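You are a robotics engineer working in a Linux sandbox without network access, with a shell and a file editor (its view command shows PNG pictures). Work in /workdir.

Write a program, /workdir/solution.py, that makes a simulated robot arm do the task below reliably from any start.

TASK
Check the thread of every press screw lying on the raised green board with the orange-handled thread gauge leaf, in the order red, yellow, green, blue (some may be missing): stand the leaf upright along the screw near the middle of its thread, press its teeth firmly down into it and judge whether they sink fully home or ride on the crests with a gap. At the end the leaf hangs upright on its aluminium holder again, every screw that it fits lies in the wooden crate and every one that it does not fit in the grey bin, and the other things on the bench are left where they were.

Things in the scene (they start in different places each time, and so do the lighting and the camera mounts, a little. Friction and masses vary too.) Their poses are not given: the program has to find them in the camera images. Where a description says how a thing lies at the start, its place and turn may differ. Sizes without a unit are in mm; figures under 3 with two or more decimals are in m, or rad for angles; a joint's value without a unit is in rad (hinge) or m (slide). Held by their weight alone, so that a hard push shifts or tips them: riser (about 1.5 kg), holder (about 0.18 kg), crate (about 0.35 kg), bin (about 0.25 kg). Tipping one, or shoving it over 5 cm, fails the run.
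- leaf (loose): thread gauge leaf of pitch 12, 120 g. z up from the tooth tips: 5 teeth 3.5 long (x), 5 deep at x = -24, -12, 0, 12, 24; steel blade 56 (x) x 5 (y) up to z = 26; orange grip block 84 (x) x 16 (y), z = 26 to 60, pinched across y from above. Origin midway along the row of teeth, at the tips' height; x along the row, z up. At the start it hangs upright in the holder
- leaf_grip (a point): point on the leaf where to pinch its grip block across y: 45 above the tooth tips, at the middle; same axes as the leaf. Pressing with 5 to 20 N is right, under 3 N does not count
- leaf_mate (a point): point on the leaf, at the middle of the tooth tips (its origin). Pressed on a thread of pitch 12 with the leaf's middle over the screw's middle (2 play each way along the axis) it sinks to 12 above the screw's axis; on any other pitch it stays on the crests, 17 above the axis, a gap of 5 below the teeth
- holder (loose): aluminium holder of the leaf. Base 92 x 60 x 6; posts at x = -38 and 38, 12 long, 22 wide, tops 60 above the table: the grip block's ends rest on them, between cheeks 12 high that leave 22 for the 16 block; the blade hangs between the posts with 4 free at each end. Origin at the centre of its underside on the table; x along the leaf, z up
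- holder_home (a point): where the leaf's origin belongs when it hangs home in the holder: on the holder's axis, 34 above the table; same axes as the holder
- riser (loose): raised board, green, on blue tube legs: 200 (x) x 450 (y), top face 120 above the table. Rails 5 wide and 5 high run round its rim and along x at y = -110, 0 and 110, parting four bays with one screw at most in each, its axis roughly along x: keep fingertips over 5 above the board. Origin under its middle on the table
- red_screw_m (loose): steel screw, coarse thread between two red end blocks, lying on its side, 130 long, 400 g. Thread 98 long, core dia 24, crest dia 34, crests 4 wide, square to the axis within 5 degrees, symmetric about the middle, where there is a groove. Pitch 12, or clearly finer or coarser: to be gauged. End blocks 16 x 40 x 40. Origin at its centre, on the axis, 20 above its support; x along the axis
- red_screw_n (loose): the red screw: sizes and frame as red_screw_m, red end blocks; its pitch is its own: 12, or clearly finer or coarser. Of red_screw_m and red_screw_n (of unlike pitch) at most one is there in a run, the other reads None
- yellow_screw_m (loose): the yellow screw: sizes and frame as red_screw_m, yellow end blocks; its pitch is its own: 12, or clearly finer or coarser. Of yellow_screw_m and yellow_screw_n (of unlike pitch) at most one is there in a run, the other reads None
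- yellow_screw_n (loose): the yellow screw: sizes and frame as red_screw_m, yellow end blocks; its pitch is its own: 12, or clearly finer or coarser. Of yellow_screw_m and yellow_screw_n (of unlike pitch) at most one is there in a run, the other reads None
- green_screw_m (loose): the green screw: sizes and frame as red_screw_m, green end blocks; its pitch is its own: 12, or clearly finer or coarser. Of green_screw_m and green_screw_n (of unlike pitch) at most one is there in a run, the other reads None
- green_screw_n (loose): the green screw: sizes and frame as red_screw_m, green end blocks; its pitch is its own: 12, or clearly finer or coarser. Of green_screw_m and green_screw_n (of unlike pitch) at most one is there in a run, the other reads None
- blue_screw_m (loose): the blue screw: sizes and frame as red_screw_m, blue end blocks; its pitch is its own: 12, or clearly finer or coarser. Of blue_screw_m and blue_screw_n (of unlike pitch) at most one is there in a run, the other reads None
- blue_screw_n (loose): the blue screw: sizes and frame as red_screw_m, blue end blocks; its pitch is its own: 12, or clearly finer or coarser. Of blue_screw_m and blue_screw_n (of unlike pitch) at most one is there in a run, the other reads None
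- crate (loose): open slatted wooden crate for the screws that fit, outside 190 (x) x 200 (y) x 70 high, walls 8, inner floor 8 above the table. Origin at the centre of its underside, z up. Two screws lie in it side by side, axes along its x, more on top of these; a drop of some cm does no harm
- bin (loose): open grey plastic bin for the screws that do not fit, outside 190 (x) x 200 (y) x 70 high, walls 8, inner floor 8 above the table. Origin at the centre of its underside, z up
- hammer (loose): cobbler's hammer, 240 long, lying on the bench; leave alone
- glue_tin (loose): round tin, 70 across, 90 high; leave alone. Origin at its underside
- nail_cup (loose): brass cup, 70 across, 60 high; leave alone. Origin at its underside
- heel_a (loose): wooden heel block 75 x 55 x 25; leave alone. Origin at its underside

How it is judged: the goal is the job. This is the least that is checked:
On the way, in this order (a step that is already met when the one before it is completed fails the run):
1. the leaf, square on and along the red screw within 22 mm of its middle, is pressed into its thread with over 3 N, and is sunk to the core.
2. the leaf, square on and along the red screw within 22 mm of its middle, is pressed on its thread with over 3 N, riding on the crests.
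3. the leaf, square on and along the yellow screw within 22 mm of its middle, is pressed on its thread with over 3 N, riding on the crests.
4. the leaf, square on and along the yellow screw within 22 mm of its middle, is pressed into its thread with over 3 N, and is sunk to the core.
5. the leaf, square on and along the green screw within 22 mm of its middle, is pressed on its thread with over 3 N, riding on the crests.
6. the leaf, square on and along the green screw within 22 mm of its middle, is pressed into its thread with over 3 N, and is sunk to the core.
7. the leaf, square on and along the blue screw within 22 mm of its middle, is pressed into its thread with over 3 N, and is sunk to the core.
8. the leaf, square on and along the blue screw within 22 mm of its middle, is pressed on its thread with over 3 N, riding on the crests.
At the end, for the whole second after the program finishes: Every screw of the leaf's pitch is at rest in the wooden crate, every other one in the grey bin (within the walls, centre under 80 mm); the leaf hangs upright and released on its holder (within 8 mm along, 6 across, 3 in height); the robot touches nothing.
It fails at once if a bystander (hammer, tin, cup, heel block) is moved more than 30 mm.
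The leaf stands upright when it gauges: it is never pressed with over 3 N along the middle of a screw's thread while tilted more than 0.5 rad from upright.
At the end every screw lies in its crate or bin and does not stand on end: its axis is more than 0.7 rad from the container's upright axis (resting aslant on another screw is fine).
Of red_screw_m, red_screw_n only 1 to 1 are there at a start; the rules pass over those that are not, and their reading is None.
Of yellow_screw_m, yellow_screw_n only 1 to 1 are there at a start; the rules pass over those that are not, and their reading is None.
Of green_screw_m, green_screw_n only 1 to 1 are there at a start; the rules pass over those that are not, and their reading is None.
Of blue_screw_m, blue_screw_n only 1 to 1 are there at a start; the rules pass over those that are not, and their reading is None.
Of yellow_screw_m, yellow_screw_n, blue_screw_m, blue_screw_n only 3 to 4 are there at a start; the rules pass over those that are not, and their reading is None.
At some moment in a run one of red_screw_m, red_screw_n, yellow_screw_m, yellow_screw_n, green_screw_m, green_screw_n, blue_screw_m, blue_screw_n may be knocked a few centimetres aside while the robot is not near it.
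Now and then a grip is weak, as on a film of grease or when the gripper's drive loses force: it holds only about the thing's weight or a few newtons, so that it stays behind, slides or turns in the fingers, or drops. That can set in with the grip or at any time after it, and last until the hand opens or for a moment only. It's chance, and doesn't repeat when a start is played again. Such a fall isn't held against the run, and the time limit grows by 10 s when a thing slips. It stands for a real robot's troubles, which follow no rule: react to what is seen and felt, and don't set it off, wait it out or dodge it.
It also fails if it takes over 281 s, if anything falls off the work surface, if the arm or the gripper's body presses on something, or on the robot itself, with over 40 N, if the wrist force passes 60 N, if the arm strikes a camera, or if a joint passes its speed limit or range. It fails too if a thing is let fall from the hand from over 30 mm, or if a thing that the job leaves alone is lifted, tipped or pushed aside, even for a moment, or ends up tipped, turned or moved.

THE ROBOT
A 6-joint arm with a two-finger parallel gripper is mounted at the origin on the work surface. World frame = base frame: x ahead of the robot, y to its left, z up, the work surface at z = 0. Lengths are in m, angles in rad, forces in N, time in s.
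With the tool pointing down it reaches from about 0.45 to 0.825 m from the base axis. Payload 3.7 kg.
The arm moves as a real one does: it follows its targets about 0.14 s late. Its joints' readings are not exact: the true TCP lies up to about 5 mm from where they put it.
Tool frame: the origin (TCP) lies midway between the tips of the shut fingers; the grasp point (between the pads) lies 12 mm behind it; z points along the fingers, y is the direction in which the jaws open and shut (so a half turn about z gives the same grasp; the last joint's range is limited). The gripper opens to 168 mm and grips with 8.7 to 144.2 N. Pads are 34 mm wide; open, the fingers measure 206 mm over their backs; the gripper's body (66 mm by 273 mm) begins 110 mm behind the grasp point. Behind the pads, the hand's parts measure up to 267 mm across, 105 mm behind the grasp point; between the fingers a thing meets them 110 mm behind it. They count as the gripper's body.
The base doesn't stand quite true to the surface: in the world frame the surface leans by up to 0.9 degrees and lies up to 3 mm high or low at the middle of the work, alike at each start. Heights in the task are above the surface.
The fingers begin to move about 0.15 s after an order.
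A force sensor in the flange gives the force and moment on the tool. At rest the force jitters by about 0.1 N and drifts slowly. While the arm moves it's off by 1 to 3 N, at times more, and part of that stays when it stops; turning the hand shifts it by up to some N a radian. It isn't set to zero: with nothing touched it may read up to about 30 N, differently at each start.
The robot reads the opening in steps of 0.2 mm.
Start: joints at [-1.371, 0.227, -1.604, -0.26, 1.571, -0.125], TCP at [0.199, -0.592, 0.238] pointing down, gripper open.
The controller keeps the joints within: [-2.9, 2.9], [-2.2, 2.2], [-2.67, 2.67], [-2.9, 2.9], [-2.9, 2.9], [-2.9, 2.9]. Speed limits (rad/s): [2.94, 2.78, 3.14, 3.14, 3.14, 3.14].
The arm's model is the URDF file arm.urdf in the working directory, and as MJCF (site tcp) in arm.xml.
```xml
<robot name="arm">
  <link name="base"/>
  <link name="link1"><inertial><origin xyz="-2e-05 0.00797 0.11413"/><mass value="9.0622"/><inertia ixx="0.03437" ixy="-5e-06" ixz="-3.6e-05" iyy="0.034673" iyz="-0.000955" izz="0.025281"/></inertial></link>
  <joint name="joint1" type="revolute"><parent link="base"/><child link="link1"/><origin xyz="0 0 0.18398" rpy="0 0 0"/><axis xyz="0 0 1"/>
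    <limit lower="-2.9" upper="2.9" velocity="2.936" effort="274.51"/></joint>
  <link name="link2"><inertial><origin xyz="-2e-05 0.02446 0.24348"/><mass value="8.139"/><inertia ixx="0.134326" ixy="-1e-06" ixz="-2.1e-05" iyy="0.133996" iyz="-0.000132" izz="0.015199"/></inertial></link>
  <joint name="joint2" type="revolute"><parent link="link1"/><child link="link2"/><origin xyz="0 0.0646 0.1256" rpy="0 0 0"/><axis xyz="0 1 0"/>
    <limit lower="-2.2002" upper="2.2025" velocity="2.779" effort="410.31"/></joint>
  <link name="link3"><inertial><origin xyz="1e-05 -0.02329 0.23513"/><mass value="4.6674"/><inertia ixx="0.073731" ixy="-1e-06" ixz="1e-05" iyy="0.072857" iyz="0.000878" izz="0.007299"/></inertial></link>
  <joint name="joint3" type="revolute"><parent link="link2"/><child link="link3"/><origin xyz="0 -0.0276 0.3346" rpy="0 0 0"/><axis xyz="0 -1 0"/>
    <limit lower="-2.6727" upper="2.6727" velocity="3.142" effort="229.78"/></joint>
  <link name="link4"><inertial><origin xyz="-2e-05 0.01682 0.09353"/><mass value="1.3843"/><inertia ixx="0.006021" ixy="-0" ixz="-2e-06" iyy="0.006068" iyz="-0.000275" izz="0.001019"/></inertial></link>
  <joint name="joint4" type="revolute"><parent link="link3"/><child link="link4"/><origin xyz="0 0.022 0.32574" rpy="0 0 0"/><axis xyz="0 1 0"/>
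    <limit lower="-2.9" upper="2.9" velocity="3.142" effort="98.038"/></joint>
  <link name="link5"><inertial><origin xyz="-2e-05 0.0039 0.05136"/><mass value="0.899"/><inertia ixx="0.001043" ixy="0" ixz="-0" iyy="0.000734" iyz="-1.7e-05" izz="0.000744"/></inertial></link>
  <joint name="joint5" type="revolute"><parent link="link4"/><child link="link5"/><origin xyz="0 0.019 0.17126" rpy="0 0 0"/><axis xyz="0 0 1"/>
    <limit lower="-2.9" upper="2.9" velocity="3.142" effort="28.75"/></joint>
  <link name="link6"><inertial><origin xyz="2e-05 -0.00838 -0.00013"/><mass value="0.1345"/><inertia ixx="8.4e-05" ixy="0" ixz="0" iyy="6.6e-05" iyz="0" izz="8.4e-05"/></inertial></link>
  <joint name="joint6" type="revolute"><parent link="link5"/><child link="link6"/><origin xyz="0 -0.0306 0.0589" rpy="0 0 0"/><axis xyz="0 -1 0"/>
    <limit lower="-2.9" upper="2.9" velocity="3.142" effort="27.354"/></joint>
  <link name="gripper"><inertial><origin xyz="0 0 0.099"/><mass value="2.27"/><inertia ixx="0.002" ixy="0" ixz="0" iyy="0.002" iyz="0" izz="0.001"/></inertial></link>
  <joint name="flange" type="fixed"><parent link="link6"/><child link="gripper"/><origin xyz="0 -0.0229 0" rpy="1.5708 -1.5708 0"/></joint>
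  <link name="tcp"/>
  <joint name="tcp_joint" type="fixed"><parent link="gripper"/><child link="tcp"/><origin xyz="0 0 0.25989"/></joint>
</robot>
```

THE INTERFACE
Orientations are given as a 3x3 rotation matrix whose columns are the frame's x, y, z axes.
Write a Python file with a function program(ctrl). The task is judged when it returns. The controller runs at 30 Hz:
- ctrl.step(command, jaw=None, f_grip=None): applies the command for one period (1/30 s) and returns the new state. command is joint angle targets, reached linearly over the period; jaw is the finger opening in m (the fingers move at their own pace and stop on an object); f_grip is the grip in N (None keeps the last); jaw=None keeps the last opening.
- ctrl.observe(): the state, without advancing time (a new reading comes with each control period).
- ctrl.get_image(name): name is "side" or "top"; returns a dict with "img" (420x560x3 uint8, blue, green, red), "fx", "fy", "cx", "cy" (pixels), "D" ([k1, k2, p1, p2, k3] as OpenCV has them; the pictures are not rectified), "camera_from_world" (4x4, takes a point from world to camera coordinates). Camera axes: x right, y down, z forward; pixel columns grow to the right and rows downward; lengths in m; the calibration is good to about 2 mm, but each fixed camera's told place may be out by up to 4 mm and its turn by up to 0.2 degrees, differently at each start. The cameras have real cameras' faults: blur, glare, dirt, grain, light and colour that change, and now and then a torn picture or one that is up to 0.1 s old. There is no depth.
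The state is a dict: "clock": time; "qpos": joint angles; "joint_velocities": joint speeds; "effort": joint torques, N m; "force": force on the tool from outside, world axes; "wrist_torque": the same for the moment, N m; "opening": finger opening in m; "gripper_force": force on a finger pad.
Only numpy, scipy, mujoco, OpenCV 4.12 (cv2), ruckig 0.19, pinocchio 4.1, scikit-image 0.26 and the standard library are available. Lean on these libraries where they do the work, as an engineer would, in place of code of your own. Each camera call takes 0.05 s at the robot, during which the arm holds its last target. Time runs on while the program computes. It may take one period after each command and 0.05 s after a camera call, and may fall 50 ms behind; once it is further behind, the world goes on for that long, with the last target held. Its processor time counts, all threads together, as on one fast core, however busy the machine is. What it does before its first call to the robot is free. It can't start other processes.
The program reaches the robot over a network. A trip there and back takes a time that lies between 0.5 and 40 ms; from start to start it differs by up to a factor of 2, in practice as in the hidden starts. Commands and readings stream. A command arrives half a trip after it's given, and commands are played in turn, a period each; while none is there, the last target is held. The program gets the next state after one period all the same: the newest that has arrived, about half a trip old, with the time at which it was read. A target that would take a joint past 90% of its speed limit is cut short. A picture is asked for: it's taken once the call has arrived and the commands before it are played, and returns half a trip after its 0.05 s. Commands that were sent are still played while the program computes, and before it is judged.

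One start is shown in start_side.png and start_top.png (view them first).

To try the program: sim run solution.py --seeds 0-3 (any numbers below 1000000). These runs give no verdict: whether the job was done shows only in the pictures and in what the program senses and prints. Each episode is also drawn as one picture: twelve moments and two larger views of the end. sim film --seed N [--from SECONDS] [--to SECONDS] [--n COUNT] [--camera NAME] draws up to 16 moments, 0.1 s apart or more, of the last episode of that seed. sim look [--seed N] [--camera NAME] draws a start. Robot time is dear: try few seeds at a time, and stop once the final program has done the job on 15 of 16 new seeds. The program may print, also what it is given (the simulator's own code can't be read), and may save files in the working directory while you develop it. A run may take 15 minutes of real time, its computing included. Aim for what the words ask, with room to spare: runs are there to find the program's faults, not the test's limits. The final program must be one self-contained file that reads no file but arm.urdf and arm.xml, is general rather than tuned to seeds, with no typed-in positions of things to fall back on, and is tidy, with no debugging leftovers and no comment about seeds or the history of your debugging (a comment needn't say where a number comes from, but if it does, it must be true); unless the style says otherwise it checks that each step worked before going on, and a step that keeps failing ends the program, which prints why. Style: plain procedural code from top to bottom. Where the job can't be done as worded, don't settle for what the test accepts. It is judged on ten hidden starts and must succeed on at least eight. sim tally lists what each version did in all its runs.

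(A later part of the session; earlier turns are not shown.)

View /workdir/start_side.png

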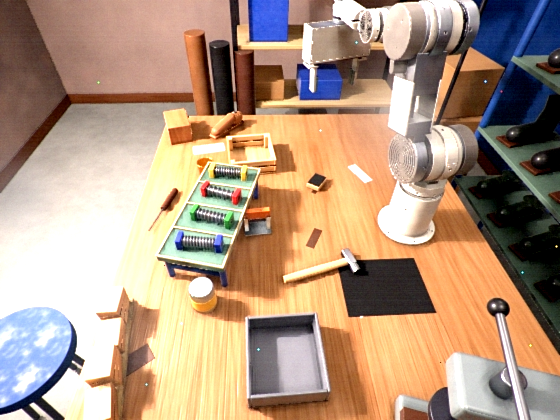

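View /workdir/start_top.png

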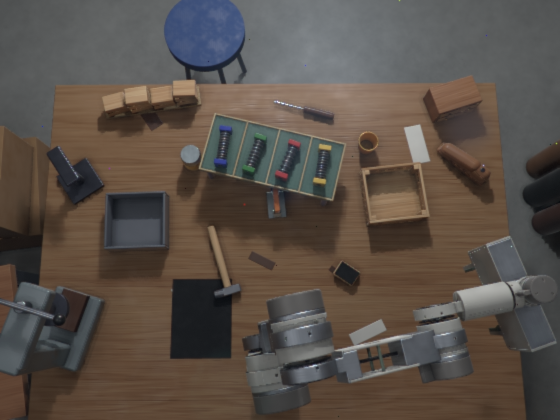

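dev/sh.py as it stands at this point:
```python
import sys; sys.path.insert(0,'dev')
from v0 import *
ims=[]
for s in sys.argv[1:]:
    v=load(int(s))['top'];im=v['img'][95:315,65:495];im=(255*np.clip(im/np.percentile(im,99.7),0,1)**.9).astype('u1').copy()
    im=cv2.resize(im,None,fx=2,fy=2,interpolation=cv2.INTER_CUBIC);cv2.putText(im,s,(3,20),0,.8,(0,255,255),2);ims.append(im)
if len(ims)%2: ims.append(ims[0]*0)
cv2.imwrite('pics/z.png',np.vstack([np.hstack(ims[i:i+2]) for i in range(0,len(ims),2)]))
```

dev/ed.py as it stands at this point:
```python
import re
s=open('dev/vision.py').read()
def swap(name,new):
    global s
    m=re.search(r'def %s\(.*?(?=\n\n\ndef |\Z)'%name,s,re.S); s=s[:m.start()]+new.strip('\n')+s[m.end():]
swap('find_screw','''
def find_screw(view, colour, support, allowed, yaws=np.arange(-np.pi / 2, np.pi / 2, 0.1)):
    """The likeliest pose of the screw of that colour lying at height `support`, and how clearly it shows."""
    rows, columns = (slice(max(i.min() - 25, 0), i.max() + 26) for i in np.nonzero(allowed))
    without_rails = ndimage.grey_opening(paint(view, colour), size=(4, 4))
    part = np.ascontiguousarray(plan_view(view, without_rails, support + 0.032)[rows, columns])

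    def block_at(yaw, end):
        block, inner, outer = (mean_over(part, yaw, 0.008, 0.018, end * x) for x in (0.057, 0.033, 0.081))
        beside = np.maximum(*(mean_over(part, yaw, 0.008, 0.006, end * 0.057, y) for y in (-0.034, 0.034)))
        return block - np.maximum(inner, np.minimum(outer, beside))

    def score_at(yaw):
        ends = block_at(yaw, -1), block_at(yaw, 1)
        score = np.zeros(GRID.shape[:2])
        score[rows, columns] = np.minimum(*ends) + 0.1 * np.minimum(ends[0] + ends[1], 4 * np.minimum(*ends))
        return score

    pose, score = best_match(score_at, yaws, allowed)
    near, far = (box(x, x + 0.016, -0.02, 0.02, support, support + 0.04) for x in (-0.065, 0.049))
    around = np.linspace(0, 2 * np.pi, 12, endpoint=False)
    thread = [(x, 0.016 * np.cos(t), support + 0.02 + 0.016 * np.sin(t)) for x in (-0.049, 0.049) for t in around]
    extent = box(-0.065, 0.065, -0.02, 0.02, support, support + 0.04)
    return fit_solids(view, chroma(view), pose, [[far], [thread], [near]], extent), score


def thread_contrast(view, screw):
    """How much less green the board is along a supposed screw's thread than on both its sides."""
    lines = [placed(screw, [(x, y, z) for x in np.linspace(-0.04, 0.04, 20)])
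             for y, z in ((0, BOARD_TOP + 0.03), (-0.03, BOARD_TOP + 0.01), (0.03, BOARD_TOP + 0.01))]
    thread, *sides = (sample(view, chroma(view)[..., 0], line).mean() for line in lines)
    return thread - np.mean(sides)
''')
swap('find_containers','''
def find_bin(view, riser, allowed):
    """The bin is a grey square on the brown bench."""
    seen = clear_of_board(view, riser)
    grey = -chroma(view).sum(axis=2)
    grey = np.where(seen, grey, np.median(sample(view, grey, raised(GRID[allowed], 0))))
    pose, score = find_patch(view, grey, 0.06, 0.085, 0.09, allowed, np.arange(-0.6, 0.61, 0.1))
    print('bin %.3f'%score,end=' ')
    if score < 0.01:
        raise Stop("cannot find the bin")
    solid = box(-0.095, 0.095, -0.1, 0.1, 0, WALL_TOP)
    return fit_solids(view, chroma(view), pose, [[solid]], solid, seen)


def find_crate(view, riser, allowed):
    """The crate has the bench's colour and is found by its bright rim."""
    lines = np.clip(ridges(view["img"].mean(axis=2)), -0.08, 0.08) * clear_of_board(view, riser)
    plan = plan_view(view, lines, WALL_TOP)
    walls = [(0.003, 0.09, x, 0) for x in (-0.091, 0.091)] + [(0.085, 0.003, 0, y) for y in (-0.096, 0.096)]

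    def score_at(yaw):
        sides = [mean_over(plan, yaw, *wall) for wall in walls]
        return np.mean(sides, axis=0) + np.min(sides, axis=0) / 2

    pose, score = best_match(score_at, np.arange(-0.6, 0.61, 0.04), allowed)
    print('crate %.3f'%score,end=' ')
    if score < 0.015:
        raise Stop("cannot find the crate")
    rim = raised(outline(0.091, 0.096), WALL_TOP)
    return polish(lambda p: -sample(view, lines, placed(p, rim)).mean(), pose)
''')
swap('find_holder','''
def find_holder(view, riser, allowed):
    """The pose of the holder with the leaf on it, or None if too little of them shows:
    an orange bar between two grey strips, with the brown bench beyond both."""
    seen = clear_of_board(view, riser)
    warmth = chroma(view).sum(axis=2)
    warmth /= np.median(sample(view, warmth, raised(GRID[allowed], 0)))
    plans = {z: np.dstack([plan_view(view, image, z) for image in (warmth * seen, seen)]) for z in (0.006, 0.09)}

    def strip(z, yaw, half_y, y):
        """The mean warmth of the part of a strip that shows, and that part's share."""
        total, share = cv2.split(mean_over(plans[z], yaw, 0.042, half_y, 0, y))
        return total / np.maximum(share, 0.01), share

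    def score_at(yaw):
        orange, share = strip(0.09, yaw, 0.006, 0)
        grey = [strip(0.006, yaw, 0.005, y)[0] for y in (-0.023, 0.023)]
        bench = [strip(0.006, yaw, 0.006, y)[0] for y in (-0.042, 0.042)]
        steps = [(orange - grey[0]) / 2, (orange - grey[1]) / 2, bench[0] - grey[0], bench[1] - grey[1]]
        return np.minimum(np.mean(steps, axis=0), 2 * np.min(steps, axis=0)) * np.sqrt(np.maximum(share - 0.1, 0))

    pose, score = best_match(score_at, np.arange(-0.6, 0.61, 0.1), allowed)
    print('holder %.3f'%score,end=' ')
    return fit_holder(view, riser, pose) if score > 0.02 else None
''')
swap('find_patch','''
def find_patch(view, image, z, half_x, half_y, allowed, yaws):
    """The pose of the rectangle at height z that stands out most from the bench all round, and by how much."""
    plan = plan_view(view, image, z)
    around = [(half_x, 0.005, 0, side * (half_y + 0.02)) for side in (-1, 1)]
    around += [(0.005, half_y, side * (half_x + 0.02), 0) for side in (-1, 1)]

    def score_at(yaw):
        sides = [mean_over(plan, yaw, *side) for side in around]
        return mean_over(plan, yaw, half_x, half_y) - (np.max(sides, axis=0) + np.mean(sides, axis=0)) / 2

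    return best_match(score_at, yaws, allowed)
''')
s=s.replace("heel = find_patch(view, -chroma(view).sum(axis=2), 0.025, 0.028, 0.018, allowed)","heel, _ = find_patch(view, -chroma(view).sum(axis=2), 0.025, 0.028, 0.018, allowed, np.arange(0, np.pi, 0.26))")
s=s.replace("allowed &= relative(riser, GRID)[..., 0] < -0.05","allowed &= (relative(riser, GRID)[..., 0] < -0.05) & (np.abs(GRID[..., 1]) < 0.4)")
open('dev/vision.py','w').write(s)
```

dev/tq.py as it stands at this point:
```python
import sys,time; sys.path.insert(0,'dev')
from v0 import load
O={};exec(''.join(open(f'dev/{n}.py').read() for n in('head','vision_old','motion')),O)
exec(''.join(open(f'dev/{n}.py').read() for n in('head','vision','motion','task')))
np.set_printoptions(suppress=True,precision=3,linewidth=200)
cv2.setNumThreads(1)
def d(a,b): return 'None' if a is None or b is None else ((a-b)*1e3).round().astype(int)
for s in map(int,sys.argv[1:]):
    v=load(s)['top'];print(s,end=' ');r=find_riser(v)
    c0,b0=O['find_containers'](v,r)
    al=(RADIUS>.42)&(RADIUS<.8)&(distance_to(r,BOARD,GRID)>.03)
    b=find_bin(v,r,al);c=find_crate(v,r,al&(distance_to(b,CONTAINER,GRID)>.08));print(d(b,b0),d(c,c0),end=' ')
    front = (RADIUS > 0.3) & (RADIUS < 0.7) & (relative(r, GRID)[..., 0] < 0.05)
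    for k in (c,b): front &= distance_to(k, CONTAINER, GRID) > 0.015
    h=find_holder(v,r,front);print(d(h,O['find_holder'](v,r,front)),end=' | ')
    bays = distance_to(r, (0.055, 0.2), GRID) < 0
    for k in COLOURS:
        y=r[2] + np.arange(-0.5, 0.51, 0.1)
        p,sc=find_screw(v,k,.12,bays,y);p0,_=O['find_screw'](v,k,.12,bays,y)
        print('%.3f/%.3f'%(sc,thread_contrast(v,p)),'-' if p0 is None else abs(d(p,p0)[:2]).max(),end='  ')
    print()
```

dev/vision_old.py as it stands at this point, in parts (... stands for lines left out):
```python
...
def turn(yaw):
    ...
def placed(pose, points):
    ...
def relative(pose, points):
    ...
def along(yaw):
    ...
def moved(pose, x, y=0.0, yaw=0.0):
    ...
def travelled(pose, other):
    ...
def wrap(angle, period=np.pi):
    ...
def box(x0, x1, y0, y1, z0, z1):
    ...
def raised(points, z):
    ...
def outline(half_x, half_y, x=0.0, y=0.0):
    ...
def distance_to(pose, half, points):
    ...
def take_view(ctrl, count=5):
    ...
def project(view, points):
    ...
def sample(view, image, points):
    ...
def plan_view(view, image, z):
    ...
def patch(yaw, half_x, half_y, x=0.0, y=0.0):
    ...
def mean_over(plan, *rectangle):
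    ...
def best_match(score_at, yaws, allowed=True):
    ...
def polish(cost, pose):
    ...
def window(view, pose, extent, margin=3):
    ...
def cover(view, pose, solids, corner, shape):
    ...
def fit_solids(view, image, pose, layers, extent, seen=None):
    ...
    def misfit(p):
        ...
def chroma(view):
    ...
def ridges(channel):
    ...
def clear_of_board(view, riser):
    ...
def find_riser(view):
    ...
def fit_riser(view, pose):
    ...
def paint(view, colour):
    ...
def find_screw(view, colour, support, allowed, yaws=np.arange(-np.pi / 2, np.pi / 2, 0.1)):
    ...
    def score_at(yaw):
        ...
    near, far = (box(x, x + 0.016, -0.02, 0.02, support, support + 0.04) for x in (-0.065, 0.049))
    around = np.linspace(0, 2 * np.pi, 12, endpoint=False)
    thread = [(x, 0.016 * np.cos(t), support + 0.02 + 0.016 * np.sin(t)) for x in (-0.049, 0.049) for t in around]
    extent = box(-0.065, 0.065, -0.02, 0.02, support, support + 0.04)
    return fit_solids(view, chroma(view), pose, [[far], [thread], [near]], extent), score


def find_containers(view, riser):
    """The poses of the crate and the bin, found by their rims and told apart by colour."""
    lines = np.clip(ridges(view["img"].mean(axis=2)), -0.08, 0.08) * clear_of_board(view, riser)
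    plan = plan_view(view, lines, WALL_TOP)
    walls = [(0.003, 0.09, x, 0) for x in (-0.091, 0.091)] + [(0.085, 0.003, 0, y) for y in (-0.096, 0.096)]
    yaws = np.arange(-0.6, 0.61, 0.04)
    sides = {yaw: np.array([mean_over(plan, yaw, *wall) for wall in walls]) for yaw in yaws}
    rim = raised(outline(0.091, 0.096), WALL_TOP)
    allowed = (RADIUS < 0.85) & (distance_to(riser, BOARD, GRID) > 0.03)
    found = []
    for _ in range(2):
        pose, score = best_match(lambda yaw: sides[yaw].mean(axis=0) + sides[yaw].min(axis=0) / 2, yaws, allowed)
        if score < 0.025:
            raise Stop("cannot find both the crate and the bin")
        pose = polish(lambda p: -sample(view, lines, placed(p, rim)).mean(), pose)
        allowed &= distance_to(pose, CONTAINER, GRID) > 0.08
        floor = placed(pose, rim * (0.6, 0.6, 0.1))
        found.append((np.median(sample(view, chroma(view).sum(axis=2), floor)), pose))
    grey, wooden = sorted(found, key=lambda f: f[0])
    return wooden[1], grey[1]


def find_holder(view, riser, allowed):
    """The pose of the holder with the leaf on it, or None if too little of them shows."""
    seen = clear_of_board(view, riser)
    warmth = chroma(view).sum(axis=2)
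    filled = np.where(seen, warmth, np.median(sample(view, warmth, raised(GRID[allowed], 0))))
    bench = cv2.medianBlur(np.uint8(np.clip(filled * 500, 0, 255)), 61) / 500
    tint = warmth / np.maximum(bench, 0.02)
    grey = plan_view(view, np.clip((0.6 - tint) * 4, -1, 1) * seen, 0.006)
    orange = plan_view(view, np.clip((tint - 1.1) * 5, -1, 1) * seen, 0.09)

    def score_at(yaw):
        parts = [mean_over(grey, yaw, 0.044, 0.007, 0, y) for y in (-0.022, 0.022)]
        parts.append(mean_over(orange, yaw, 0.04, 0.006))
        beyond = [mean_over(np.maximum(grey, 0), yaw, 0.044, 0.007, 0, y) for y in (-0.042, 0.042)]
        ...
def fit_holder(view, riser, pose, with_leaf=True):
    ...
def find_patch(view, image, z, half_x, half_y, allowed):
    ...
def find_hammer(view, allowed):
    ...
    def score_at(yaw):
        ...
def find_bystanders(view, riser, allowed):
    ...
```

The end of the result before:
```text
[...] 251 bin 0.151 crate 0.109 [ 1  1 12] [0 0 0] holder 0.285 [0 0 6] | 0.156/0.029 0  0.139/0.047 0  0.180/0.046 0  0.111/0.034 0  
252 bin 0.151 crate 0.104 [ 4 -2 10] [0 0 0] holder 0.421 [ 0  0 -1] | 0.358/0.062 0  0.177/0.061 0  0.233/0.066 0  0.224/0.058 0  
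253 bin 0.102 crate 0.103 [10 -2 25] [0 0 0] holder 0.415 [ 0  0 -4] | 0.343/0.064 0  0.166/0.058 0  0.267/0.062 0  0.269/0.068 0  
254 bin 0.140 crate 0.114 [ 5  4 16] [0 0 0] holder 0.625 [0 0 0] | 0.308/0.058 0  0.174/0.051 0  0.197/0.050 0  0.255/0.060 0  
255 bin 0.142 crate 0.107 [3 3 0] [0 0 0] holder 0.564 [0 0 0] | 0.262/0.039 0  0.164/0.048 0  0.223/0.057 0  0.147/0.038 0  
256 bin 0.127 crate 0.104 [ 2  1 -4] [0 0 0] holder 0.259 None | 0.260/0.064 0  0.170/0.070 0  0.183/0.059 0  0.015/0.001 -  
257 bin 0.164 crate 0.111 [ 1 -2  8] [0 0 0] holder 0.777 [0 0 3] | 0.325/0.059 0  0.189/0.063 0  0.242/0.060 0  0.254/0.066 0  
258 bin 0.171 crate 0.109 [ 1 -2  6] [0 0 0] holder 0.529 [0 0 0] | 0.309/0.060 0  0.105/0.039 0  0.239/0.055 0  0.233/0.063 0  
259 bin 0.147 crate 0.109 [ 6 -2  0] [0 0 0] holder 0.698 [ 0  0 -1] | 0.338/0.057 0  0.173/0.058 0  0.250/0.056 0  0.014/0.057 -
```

```bash
cd /workdir; cat > dev/ed.py <<'E'
import re
s=open('dev/vision.py').read()
def swap(name,new):
    global s
    m=re.search(r'def %s\(.*?(?=\n\n\ndef |\Z)'%name,s,re.S); s=s[:m.start()]+new.strip('\n')+s[m.end():]
swap('find_bin','');s=s.replace('\n\n\n\n\n\n','\n\n\n')
swap('find_crate','''
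def find_containers(view, riser):
    """The poses of the crate and the bin, found by their bright rims and told apart by colour."""
    seen = clear_of_board(view, riser)
    lines = np.clip(ridges(view["img"].mean(axis=2)), -0.08, 0.08) * seen
    warmth = chroma(view).sum(axis=2)
    plan = plan_view(view, lines, WALL_TOP)
    allowed = (RADIUS > 0.4) & (RADIUS < 0.8) & (distance_to(riser, BOARD, GRID) > 0.03)
    warmth_plan = plan_view(view, warmth, WALL_TOP)
    greyness = np.maximum(np.median(warmth_plan[allowed]) - warmth_plan, 0) * plan_view(view, seen, WALL_TOP)
    walls = [(0.003, 0.09, x, 0) for x in (-0.091, 0.091)] + [(0.085, 0.003, 0, y) for y in (-0.096, 0.096)]

    def score_at(yaw):
        """A rim counts for more if it is grey, since the bin's rim may be faint."""
        sides = [mean_over(plan + 0.2 * greyness, yaw, *wall) for wall in walls]
        return np.mean(sides, axis=0) + np.min(sides, axis=0) / 2

    scores = {yaw: score_at(yaw) for yaw in np.arange(-0.6, 0.61, 0.04)}
    rim = raised(outline(0.091, 0.096), WALL_TOP)
    found = []
    for _ in range(2):
        pose, score = best_match(scores.get, list(scores), allowed)
        print('%.3f'%score,end=' ')
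        if score < 0.03:
            raise Stop("cannot find both the crate and the bin")
        pose = polish(lambda p: -sample(view, lines, placed(p, rim)).mean(), pose)
        allowed &= distance_to(pose, CONTAINER, GRID) > 0.08
        found.append((np.median(sample(view, warmth, placed(pose, rim * (0.6, 0.6, 0.1)))), pose))
    grey, wooden = sorted(found, key=lambda f: f[0])
    return wooden[1], grey[1]
''')
s=s.replace('''        grey = [strip(0.006, yaw, 0.005, y)[0] for y in (-0.023, 0.023)]
        bench = [strip(0.006, yaw, 0.006, y)[0] for y in (-0.042, 0.042)]
        steps = [(orange - grey[0]) / 2, (orange - grey[1]) / 2, bench[0] - grey[0], bench[1] - grey[1]]
        return np.minimum(np.mean(steps, axis=0), 2 * np.min(steps, axis=0)) * np.sqrt(np.maximum(share - 0.1, 0))
''','''        (bench_a, grey_a, grey_b, bench_b), shares = zip(*(strip(0.006, yaw, 0.005, y)
                                                           for y in (-0.041, -0.023, 0.023, 0.041)))
        steps = [bench_a - grey_a, bench_b - grey_b, orange - (bench_a + bench_b) / 2]
        share = np.minimum(share, np.min(shares, axis=0))
        return np.minimum(np.mean(steps, axis=0), 2 * np.min(steps, axis=0)) * np.sqrt(np.maximum(share - 0.1, 0))
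''')
open('dev/vision.py','w').write(s)
s=open('dev/tq.py').read()
s=s.replace("b=find_bin(v,r,al);c=find_crate(v,r,al&(distance_to(b,CONTAINER,GRID)>.08));","c,b=find_containers(v,r);")
s=s.replace("for k in COLOURS:","print('' if h is None else h,end='')\n    for k in ():")
open('dev/tq.py','w').write(s)
E
python3 dev/ed.py; rm /tmp/o_*;(seq 0 23; seq 200 259) | OMP_NUM_THREADS=1 OPENBLAS_NUM_THREADS=1 xargs -n 21 -P 4 sh -c 'python3 dev/tq.py "$@" > /tmp/o_$1.txt 2>&1' _ ; cat /tmp/o_*.txt | sort -n
```

```text
0 0.139 0.098 [0 0 0] [0 0 0] holder 0.634 [0 0 0] | [ 0.434 -0.049  0.122]
1 0.156 0.106 [0 0 0] [0 0 0] holder 0.833 [0 0 0] | [ 0.478 -0.116  0.007]
2 0.123 0.115 [0 0 0] [0 0 0] holder 0.139 None | [ 0.434 -0.511  0.076]
3 0.147 0.117 [0 0 0] [0 0 0] holder 0.792 [0 0 0] | [0.477 0.067 0.081]
4 0.134 0.106 [0 0 0] [0 0 0] holder 0.451 [0 0 0] | [ 0.465 -0.012 -0.096]
5 0.137 0.109 [0 0 0] [0 0 0] holder 1.097 [0 0 0] | [0.535 0.163 0.023]
6 0.145 0.123 [0 0 0] [0 0 0] holder 0.670 [0 0 2] | [0.535 0.188 0.123]
7 0.151 0.110 [0 0 0] [0 0 0] holder 0.695 [0 0 0] | [0.444 0.025 0.08 ]
8 0.162 0.107 [0 0 0] [0 0 0] holder 0.617 [ 0  0 -2] | [0.473 0.03  0.001]
9 0.135 0.115 [0 0 0] [0 0 0] holder 0.422 [ 0  0 -2] | [ 0.538 -0.125  0.063]
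10 0.140 0.107 [0 0 0] [0 0 0] holder 0.117 None | [0.226 0.315 0.066]
11 0.111 0.075 [0 0 0] [0 0 0] holder 0.245 [-264  209 -300] | [ 0.259  0.188 -0.273]
12 0.146 0.120 [0 0 0] [0 0 0] holder 0.649 [0 0 0] | [0.421 0.13  0.066]
13 0.122 0.106 [0 0 0] [0 0 0] holder 0.546 [0 0 0] | [0.495 0.054 0.036]
14 0.147 0.106 [0 0 0] [0 0 0] holder 0.680 [ 0  0 -1] | [ 0.426 -0.042 -0.071]
15 0.147 0.113 [0 0 0] [0 0 0] holder 0.653 [0 0 0] | [ 0.515 -0.058 -0.06 ]
16 0.146 0.110 [0 0 0] [0 0 0] holder 0.650 [ 0  0 -5] | [0.443 0.11  0.125]
17 0.139 0.108 [0 0 0] [0 0 0] holder 0.650 [0 0 0] | [ 0.509  0.077 -0.068]
18 0.147 0.112 [0 0 0] [0 0 0] holder 0.562 [0 0 0] | [0.469 0.069 0.044]
19 0.117 0.103 [0 0 0] [0 0 0] holder 0.135 None | [0.227 0.318 0.022]
20 0.134 0.082 [0 0 0] [0 0 0] holder 0.291 None | [ 0.266  0.172 -0.405]
21 0.139 0.113 [0 0 0] [0 0 0] holder 0.553 [0 0 0] | [ 0.561  0.032 -0.025]
22 0.157 0.107 [0 0 0] [0 0 0] holder 0.142 None | [ 0.629  0.332 -1.458]
23 0.144 0.103 [0 0 0] [0 0 0] holder 0.665 [ 0  0 -1] | [ 0.502 -0.107  0.05 ]
200 0.142 0.118 [0 0 0] [0 0 0] holder 0.988 [0 0 0] | [ 0.414  0.125 -0.133]
201 0.148 0.112 [0 0 0] [0 0 0] holder 0.635 [0 0 0] | [ 0.424  0.137 -0.003]
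202 0.140 0.105 [0 0 0] [0 0 0] holder 0.658 [ 0  0 -2] | [ 0.434 -0.202 -0.125]
203 0.138 0.104 [0 0 0] [0 0 0] holder 0.628 [0 0 0] | [0.479 0.035 0.126]
204 0.151 0.112 [0 0 0] [0 0 0] holder 0.424 [ 0  0 -2] | [0.489 0.081 0.14 ]
205 0.147 0.118 [0 0 0] [0 0 0] holder 0.705 [0 0 0] | [ 0.465  0.028 -0.132]
206 0.132 0.111 [0 0 0] [0 0 0] holder 0.797 [ 0  0 -1] | [ 0.457 -0.094  0.017]
207 0.106 0.060 [  22 -984  134] [0 0 0] holder 0.722 [0 0 0] | [ 0.372  0.205 -0.056]
208 0.153 0.123 [0 0 0] [0 0 0] holder 0.457 [ 0  0 -1] | [ 0.552  0.018 -0.105]
209 0.140 0.115 [0 0 0] [0 0 0] holder 0.633 [ 0  0 -3] | [ 0.426 -0.09   0.051]
210 0.141 0.106 [0 0 0] [0 0 0] holder 0.587 [0 0 0] | [ 0.404  0.148 -0.115]
211 0.104 0.099 [0 0 0] [0 0 0] holder 0.439 [ 0  0 -1] | [0.427 0.086 0.121]
212 0.151 0.119 [0 0 0] [0 0 0] holder 0.687 [0 0 0] | [ 0.426  0.124 -0.057]
213 0.138 0.113 [0 0 0] [0 0 0] holder 0.473 [ 0  0 -2] | [ 0.491 -0.09  -0.146]
214 0.144 0.104 [0 0 0] [0 0 0] holder 0.925 [0 0 0] | [ 0.512 -0.101  0.01 ]
215 0.153 0.101 [0 0 0] [0 0 0] holder 0.168 None | [ 0.415 -0.442  0.014]
216 0.152 0.109 [0 0 0] [0 0 0] holder 0.586 [0 0 0] | [ 0.443 -0.193  0.011]
217 0.137 0.107 [0 0 0] [0 0 0] holder 0.636 [ 0  0 -1] | [0.507 0.157 0.044]
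218 0.134 0.096 [0 0 0] [0 0 0] holder 0.236 [ 108 -680 -243] | [ 0.389 -0.498 -0.038]
219 0.143 0.104 [0 0 0] [0 0 0] holder 0.569 [0 0 3] | [ 0.544 -0.133  0.099]
220 0.146 0.109 [0 0 0] [0 0 0] holder 0.651 [0 0 0] | [ 0.442 -0.189  0.085]
221 0.153 0.125 [0 0 0] [0 0 0] holder 0.679 [ 0  0 -3] | [ 0.487 -0.019 -0.056]
222 0.124 0.108 [0 0 0] [0 0 0] holder 0.156 [ 0  1 27] | [ 0.496 -0.043  0.063]
223 0.137 0.110 [0 0 0] [0 0 0] holder 0.676 [0 0 0] | [ 0.469 -0.051  0.14 ]
224 0.144 0.102 [0 0 0] [0 0 0] holder 0.671 [0 0 4] | [ 0.426 -0.029  0.095]
225 0.149 0.118 [0 0 0] [0 0 0] holder 0.691 [0 0 0] | [ 0.475  0.1   -0.041]
226 0.151 0.126 [0 0 0] [0 0 0] holder 0.581 [ 0  0 -1] | [0.456 0.038 0.055]
227 0.149 0.111 [0 0 0] [0 0 0] holder 0.270 [ 0  0 -1] | [ 0.55   0.028 -0.13 ]
228 0.110 0.103 [0 0 0] [0 0 0] holder 0.202 None | [ 0.369  0.522 -0.016]
229 0.149 0.114 [0 0 0] [0 0 0] holder 0.425 [0 0 0] | [ 0.497 -0.044  0.07 ]
230 0.146 0.119 [0 0 0] [0 0 0] holder 0.174 None | [0.224 0.34  0.224]
231 0.145 0.112 [0 0 0] [0 0 0] holder 0.630 [0 0 0] | [0.423 0.095 0.092]
232 0.134 0.117 [0 0 0] [0 0 0] holder 0.889 [0 0 0] | [ 0.446  0.07  -0.107]
233 0.137 0.108 [0 0 0] [0 0 0] holder 0.754 [0 0 1] | [ 0.528 -0.001  0.059]
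234 0.141 0.122 [0 0 0] [0 0 0] holder 0.633 [0 0 3] | [ 0.377  0.192 -0.076]
235 0.130 0.113 [0 0 0] [0 0 0] holder 0.124 None | [0.227 0.317 0.026]
236 0.132 0.110 [0 0 0] [0 0 0] holder 0.747 [0 0 0] | [0.449 0.108 0.037]
237 0.151 0.112 [0 0 0] [0 0 0] holder 0.537 [0 0 2] | [ 0.483 -0.002 -0.031]
238 0.133 0.098 [0 0 0] [0 0 0] holder 0.176 [ -71  486 -150] | [ 0.43   0.502 -0.118]
239 0.126 0.109 [0 0 0] [0 0 0] holder 0.660 [0 0 1] | [ 0.536 -0.055  0.104]
240 0.144 0.118 [0 0 0] [0 0 0] holder 0.418 [0 0 0] | [ 0.473  0.11  -0.064]
241 0.111 0.103 [0 0 0] [0 0 0] holder 0.687 [0 0 0] | [0.489 0.097 0.051]
242 0.150 0.111 [0 0 0] [0 0 0] holder 0.136 None | [ 0.185  0.674 -0.255]
243 0.137 0.115 [0 0 0] [0 0 0] holder 0.432 [0 0 0] | [0.436 0.003 0.11 ]
244 0.138 0.103 [0 0 0] [0 0 0] holder 0.551 [0 0 0] | [0.558 0.153 0.053]
245 0.144 0.111 [0 0 0] [0 0 0] holder 0.195 None | [ 0.508 -0.02  -0.112]
246 0.146 0.111 [0 0 0] [0 0 0] holder 0.831 [0 0 0] | [ 0.437  0.007 -0.092]
247 0.146 0.119 [0 0 0] [0 0 0] holder 0.552 [0 0 2] | [ 0.484 -0.043  0.12 ]
248 0.102 0.102 [0 0 0] [0 0 0] holder 0.688 [0 0 0] | [0.442 0.013 0.136]
249 0.136 0.109 [0 0 0] [0 0 0] holder 0.459 [ 0  0 -3] | [ 0.475 -0.159  0.069]
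250 0.139 0.113 [0 0 0] [0 0 0] holder 0.553 [0 0 0] | [ 0.524  0.188 -0.134]
251 0.134 0.111 [0 0 0] [0 0 0] holder 0.278 [0 0 6] | [ 0.487 -0.075  0.073]
252 0.135 0.111 [0 0 0] [0 0 0] holder 0.374 [0 0 0] | [0.5   0.063 0.035]
253 0.131 0.111 [0 0 0] [0 0 0] holder 0.351 [ 0  0 -2] | [ 0.44  -0.129 -0.011]
254 0.147 0.118 [0 0 0] [0 0 0] holder 0.613 [0 0 0] | [ 0.517 -0.059  0.045]
255 0.112 0.100 [ 0  0 -1] [0 0 0] holder 0.555 [0 0 0] | [0.552 0.055 0.124]
256 0.143 0.106 [0 0 0] [0 0 0] holder 0.161 None | [ 0.178  0.6   -0.301]
257 0.142 0.112 [-1  0  8] [0 0 0] holder 0.752 [0 0 3] | [ 0.509 -0.132 -0.106]
258 0.154 0.120 [0 0 0] [0 0 0] holder 0.392 [ 0  0 -2] | [ 0.43  -0.072  0.061]
259 0.148 0.113 [0 0 0] [0 0 0] holder 0.684 [ 0  0 -1] | [0.491 0.012 0.088]
```

```bash
cd /workdir; sed -i 's/front = (RADIUS > 0.3) \& (RADIUS < 0.7)/front = (RADIUS > 0.39) \& (RADIUS < 0.7) \& (np.abs(GRID[..., 1]) < 0.7 * GRID[..., 0])/; s/c0,b0=O.*/c0=b0=None/' dev/tq.py; rm /tmp/o_*;echo 2 10 11 19 20 22 215 218 222 227 228 230 235 238 242 245 251 256 207 234| OMP_NUM_THREADS=1 OPENBLAS_NUM_THREADS=1 xargs -n 5 -P 4 sh -c 'python3 dev/tq.py "$@" > /tmp/o_$1.txt 2>&1' _ ; cat /tmp/o_*.txt | sort -n; python3 dev/sh.py 2 11 20 22 222 238 230 256
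```

View /workdir/pics/z.png

```text
2 0.123 0.115 None None holder 0.116 None | [ 0.312 -0.189  0.767]
10 0.140 0.107 None None holder 0.054 None | [ 0.288 -0.201 -0.138]
11 0.111 0.075 None None holder 0.223 [ 0  1 23] | [ 0.523 -0.02   0.035]
19 0.117 0.103 None None holder 0.090 None | [ 0.323 -0.204 -0.202]
20 0.134 0.082 None None holder 0.213 None | [ 0.536  0.3   -1.489]
22 0.157 0.107 None None holder 0.208 None | [ 0.629  0.332 -1.458]
207 0.106 0.060 None None holder 0.891 [0 0 0] | [ 0.372  0.205 -0.056]
215 0.153 0.101 None None holder 0.133 None | [ 0.531 -0.315  1.567]
218 0.134 0.096 None None holder 0.203 None | [ 0.509 -0.376  1.535]
222 0.124 0.108 None None holder 0.169 [0 0 1] | [ 0.496 -0.043  0.063]
227 0.149 0.111 None None holder 0.272 [ 0  0 -1] | [ 0.55   0.028 -0.13 ]
228 0.110 0.103 None None holder 0.173 None | [ 0.311 -0.188  0.736]
230 0.146 0.119 None None holder 0.078 None | [ 0.315 -0.256 -0.076]
234 0.141 0.122 None None holder 0.655 [0 0 3] | [ 0.377  0.192 -0.076]
235 0.130 0.113 None None holder 0.085 None | [ 0.341 -0.201 -0.531]
238 0.133 0.098 None None holder 0.174 [ 0  0 11] | [0.501 0.016 0.044]
242 0.150 0.111 None None holder 0.115 None | [ 0.527 -0.416  1.698]
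245 0.144 0.111 None None holder 0.217 None | [ 0.508 -0.02  -0.112]
251 0.134 0.111 None None holder 0.358 [0 0 6] | [ 0.487 -0.075  0.073]
256 0.143 0.106 None None holder 0.171 None | [ 0.32  -0.188  0.156]
```

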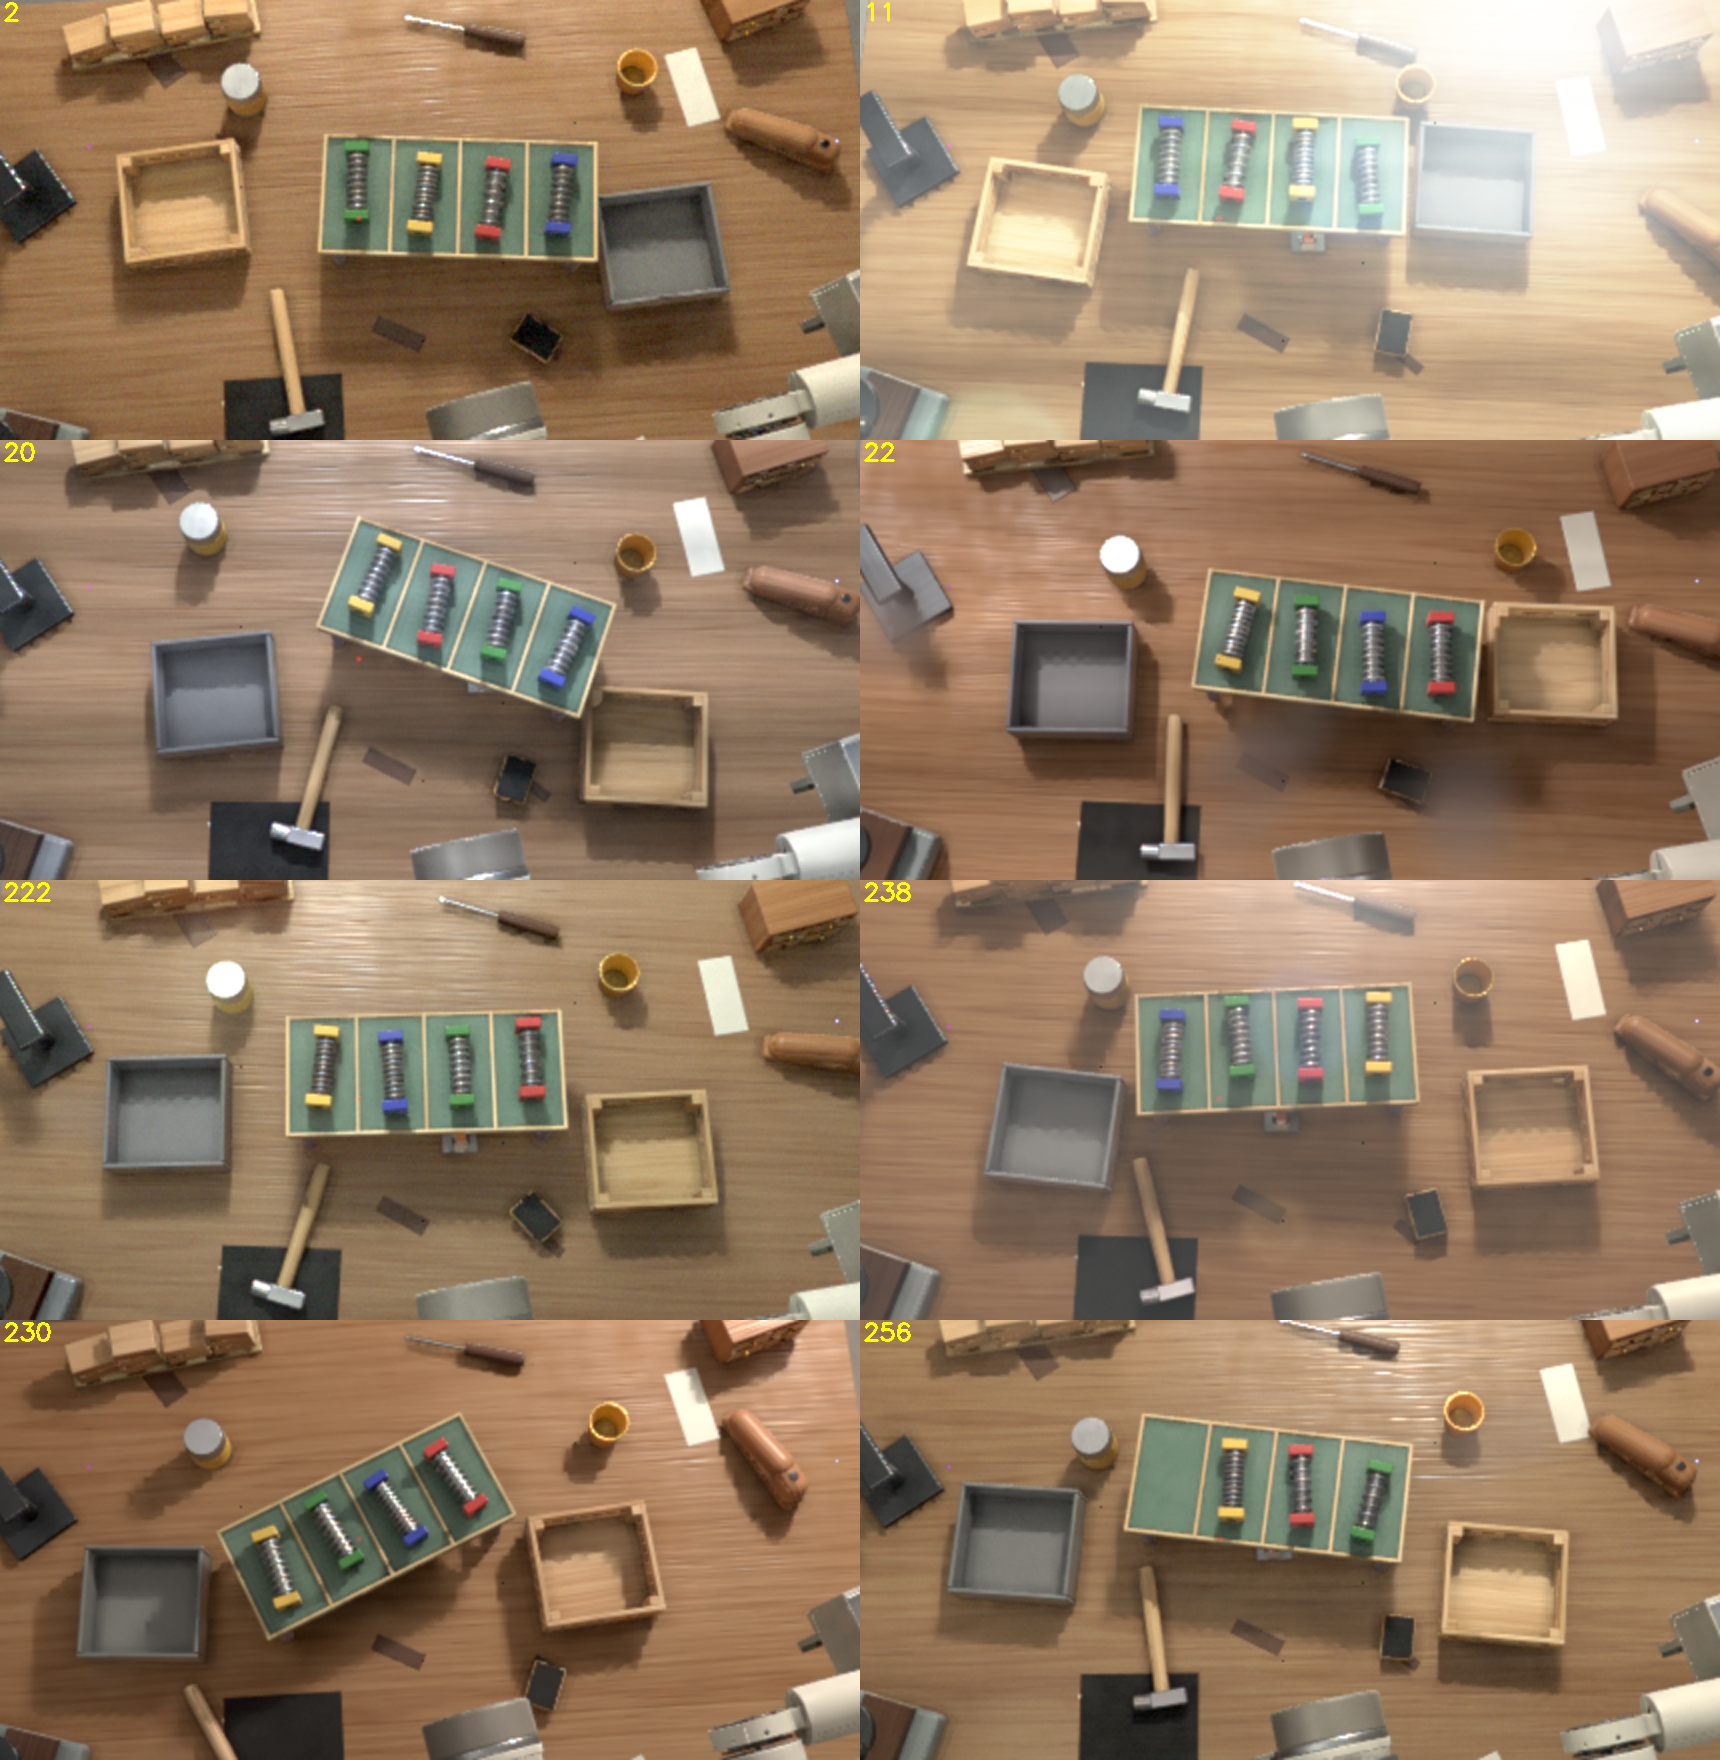

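```bash
cd /workdir; python3 - <<'E'
s=open('dev/vision.py').read()
s=s.replace('''        steps = [bench_a - grey_a, bench_b - grey_b, orange - (bench_a + bench_b) / 2]
        share = np.minimum(share, np.min(shares, axis=0))
        return np.minimum(np.mean(steps, axis=0), 2 * np.min(steps, axis=0)) * np.sqrt(np.maximum(share - 0.1, 0))
''','''        lesser, greater = np.sort([bench_a - grey_a, bench_b - grey_b], axis=0)
        contrast = np.minimum(2 * lesser + greater / 2, orange - (bench_a + bench_b) / 2)
        return contrast * np.sqrt(np.maximum(np.min([share, *shares], axis=0) - 0.1, 0))
''')
open('dev/vision.py','w').write(s)
E
sed -i 's/RADIUS > 0.39/RADIUS > 0.405/; s/GRID) > 0.015/GRID) > 0.045/' dev/tq.py; rm /tmp/o_*;echo 2 10 11 19 20 22 215 218 222 227 228 230 235 238 242 245 251 256 207 234 9 204 211 253| OMP_NUM_THREADS=1 OPENBLAS_NUM_THREADS=1 xargs -n 6 -P 4 sh -c 'python3 dev/tq.py "$@" > /tmp/o_$1.txt 2>&1' _ ; cat /tmp/o_*.txt | sort -n
```

```text
2 0.123 0.115 None None holder 0.175 None | [ 0.311 -0.188  0.654]
9 0.135 0.115 None None holder 0.531 [ 0  0 -1] | [ 0.538 -0.125  0.063]
10 0.140 0.107 None None holder 0.143 None | [ 0.288 -0.2   -0.188]
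11 0.111 0.075 None None holder 0.256 [-198 -151   56] | [ 0.324 -0.172  0.067]
19 0.117 0.103 None None holder 0.186 None | [ 0.338 -0.184 -1.828]
20 0.134 0.082 None None holder 0.176 None | [ 0.297 -0.167 -0.055]
22 0.157 0.107 None None holder 0.146 None | [ 0.331 -0.199  1.233]
204 0.151 0.112 None None holder 0.257 [0 0 1] | [0.489 0.081 0.143]
207 0.106 0.060 None None holder 1.001 [0 0 0] | [ 0.372  0.205 -0.056]
211 0.104 0.099 None None holder 0.702 [ 0  0 -3] | [0.427 0.086 0.118]
215 0.153 0.101 None None holder 0.145 None | [ 0.342 -0.173  0.089]
218 0.134 0.096 None None holder 0.160 None | [ 0.286 -0.234  0.407]
222 0.124 0.108 None None holder 0.222 [-149 -125  826] | [ 0.347 -0.168  0.887]
227 0.149 0.111 None None holder 0.289 [  0   0 -13] | [ 0.549  0.027 -0.142]
228 0.110 0.103 None None holder 0.245 None | [ 0.541  0.079 -0.127]
230 0.146 0.119 None None holder 0.085 None | [ 0.695 -0.336 -1.121]
234 0.141 0.122 None None holder 0.443 [0 0 2] | [ 0.377  0.192 -0.077]
235 0.130 0.113 None None holder 0.258 None | [ 0.34  -0.199 -0.592]
238 0.133 0.098 None None holder 0.227 [-193 -247  167] | [ 0.308 -0.232  0.199]
242 0.150 0.111 None None holder 0.178 None | [ 0.357 -0.226  0.528]
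245 0.144 0.111 None None holder 0.175 None | [ 0.355 -0.219  0.399]
251 0.134 0.111 None None holder 0.385 [0 0 0] | [ 0.487 -0.075  0.067]
253 0.131 0.111 None None holder 0.259 [ 0  0 -6] | [ 0.44  -0.129 -0.015]
256 0.143 0.106 None None holder 0.198 None | [ 0.319 -0.188  0.071]
```

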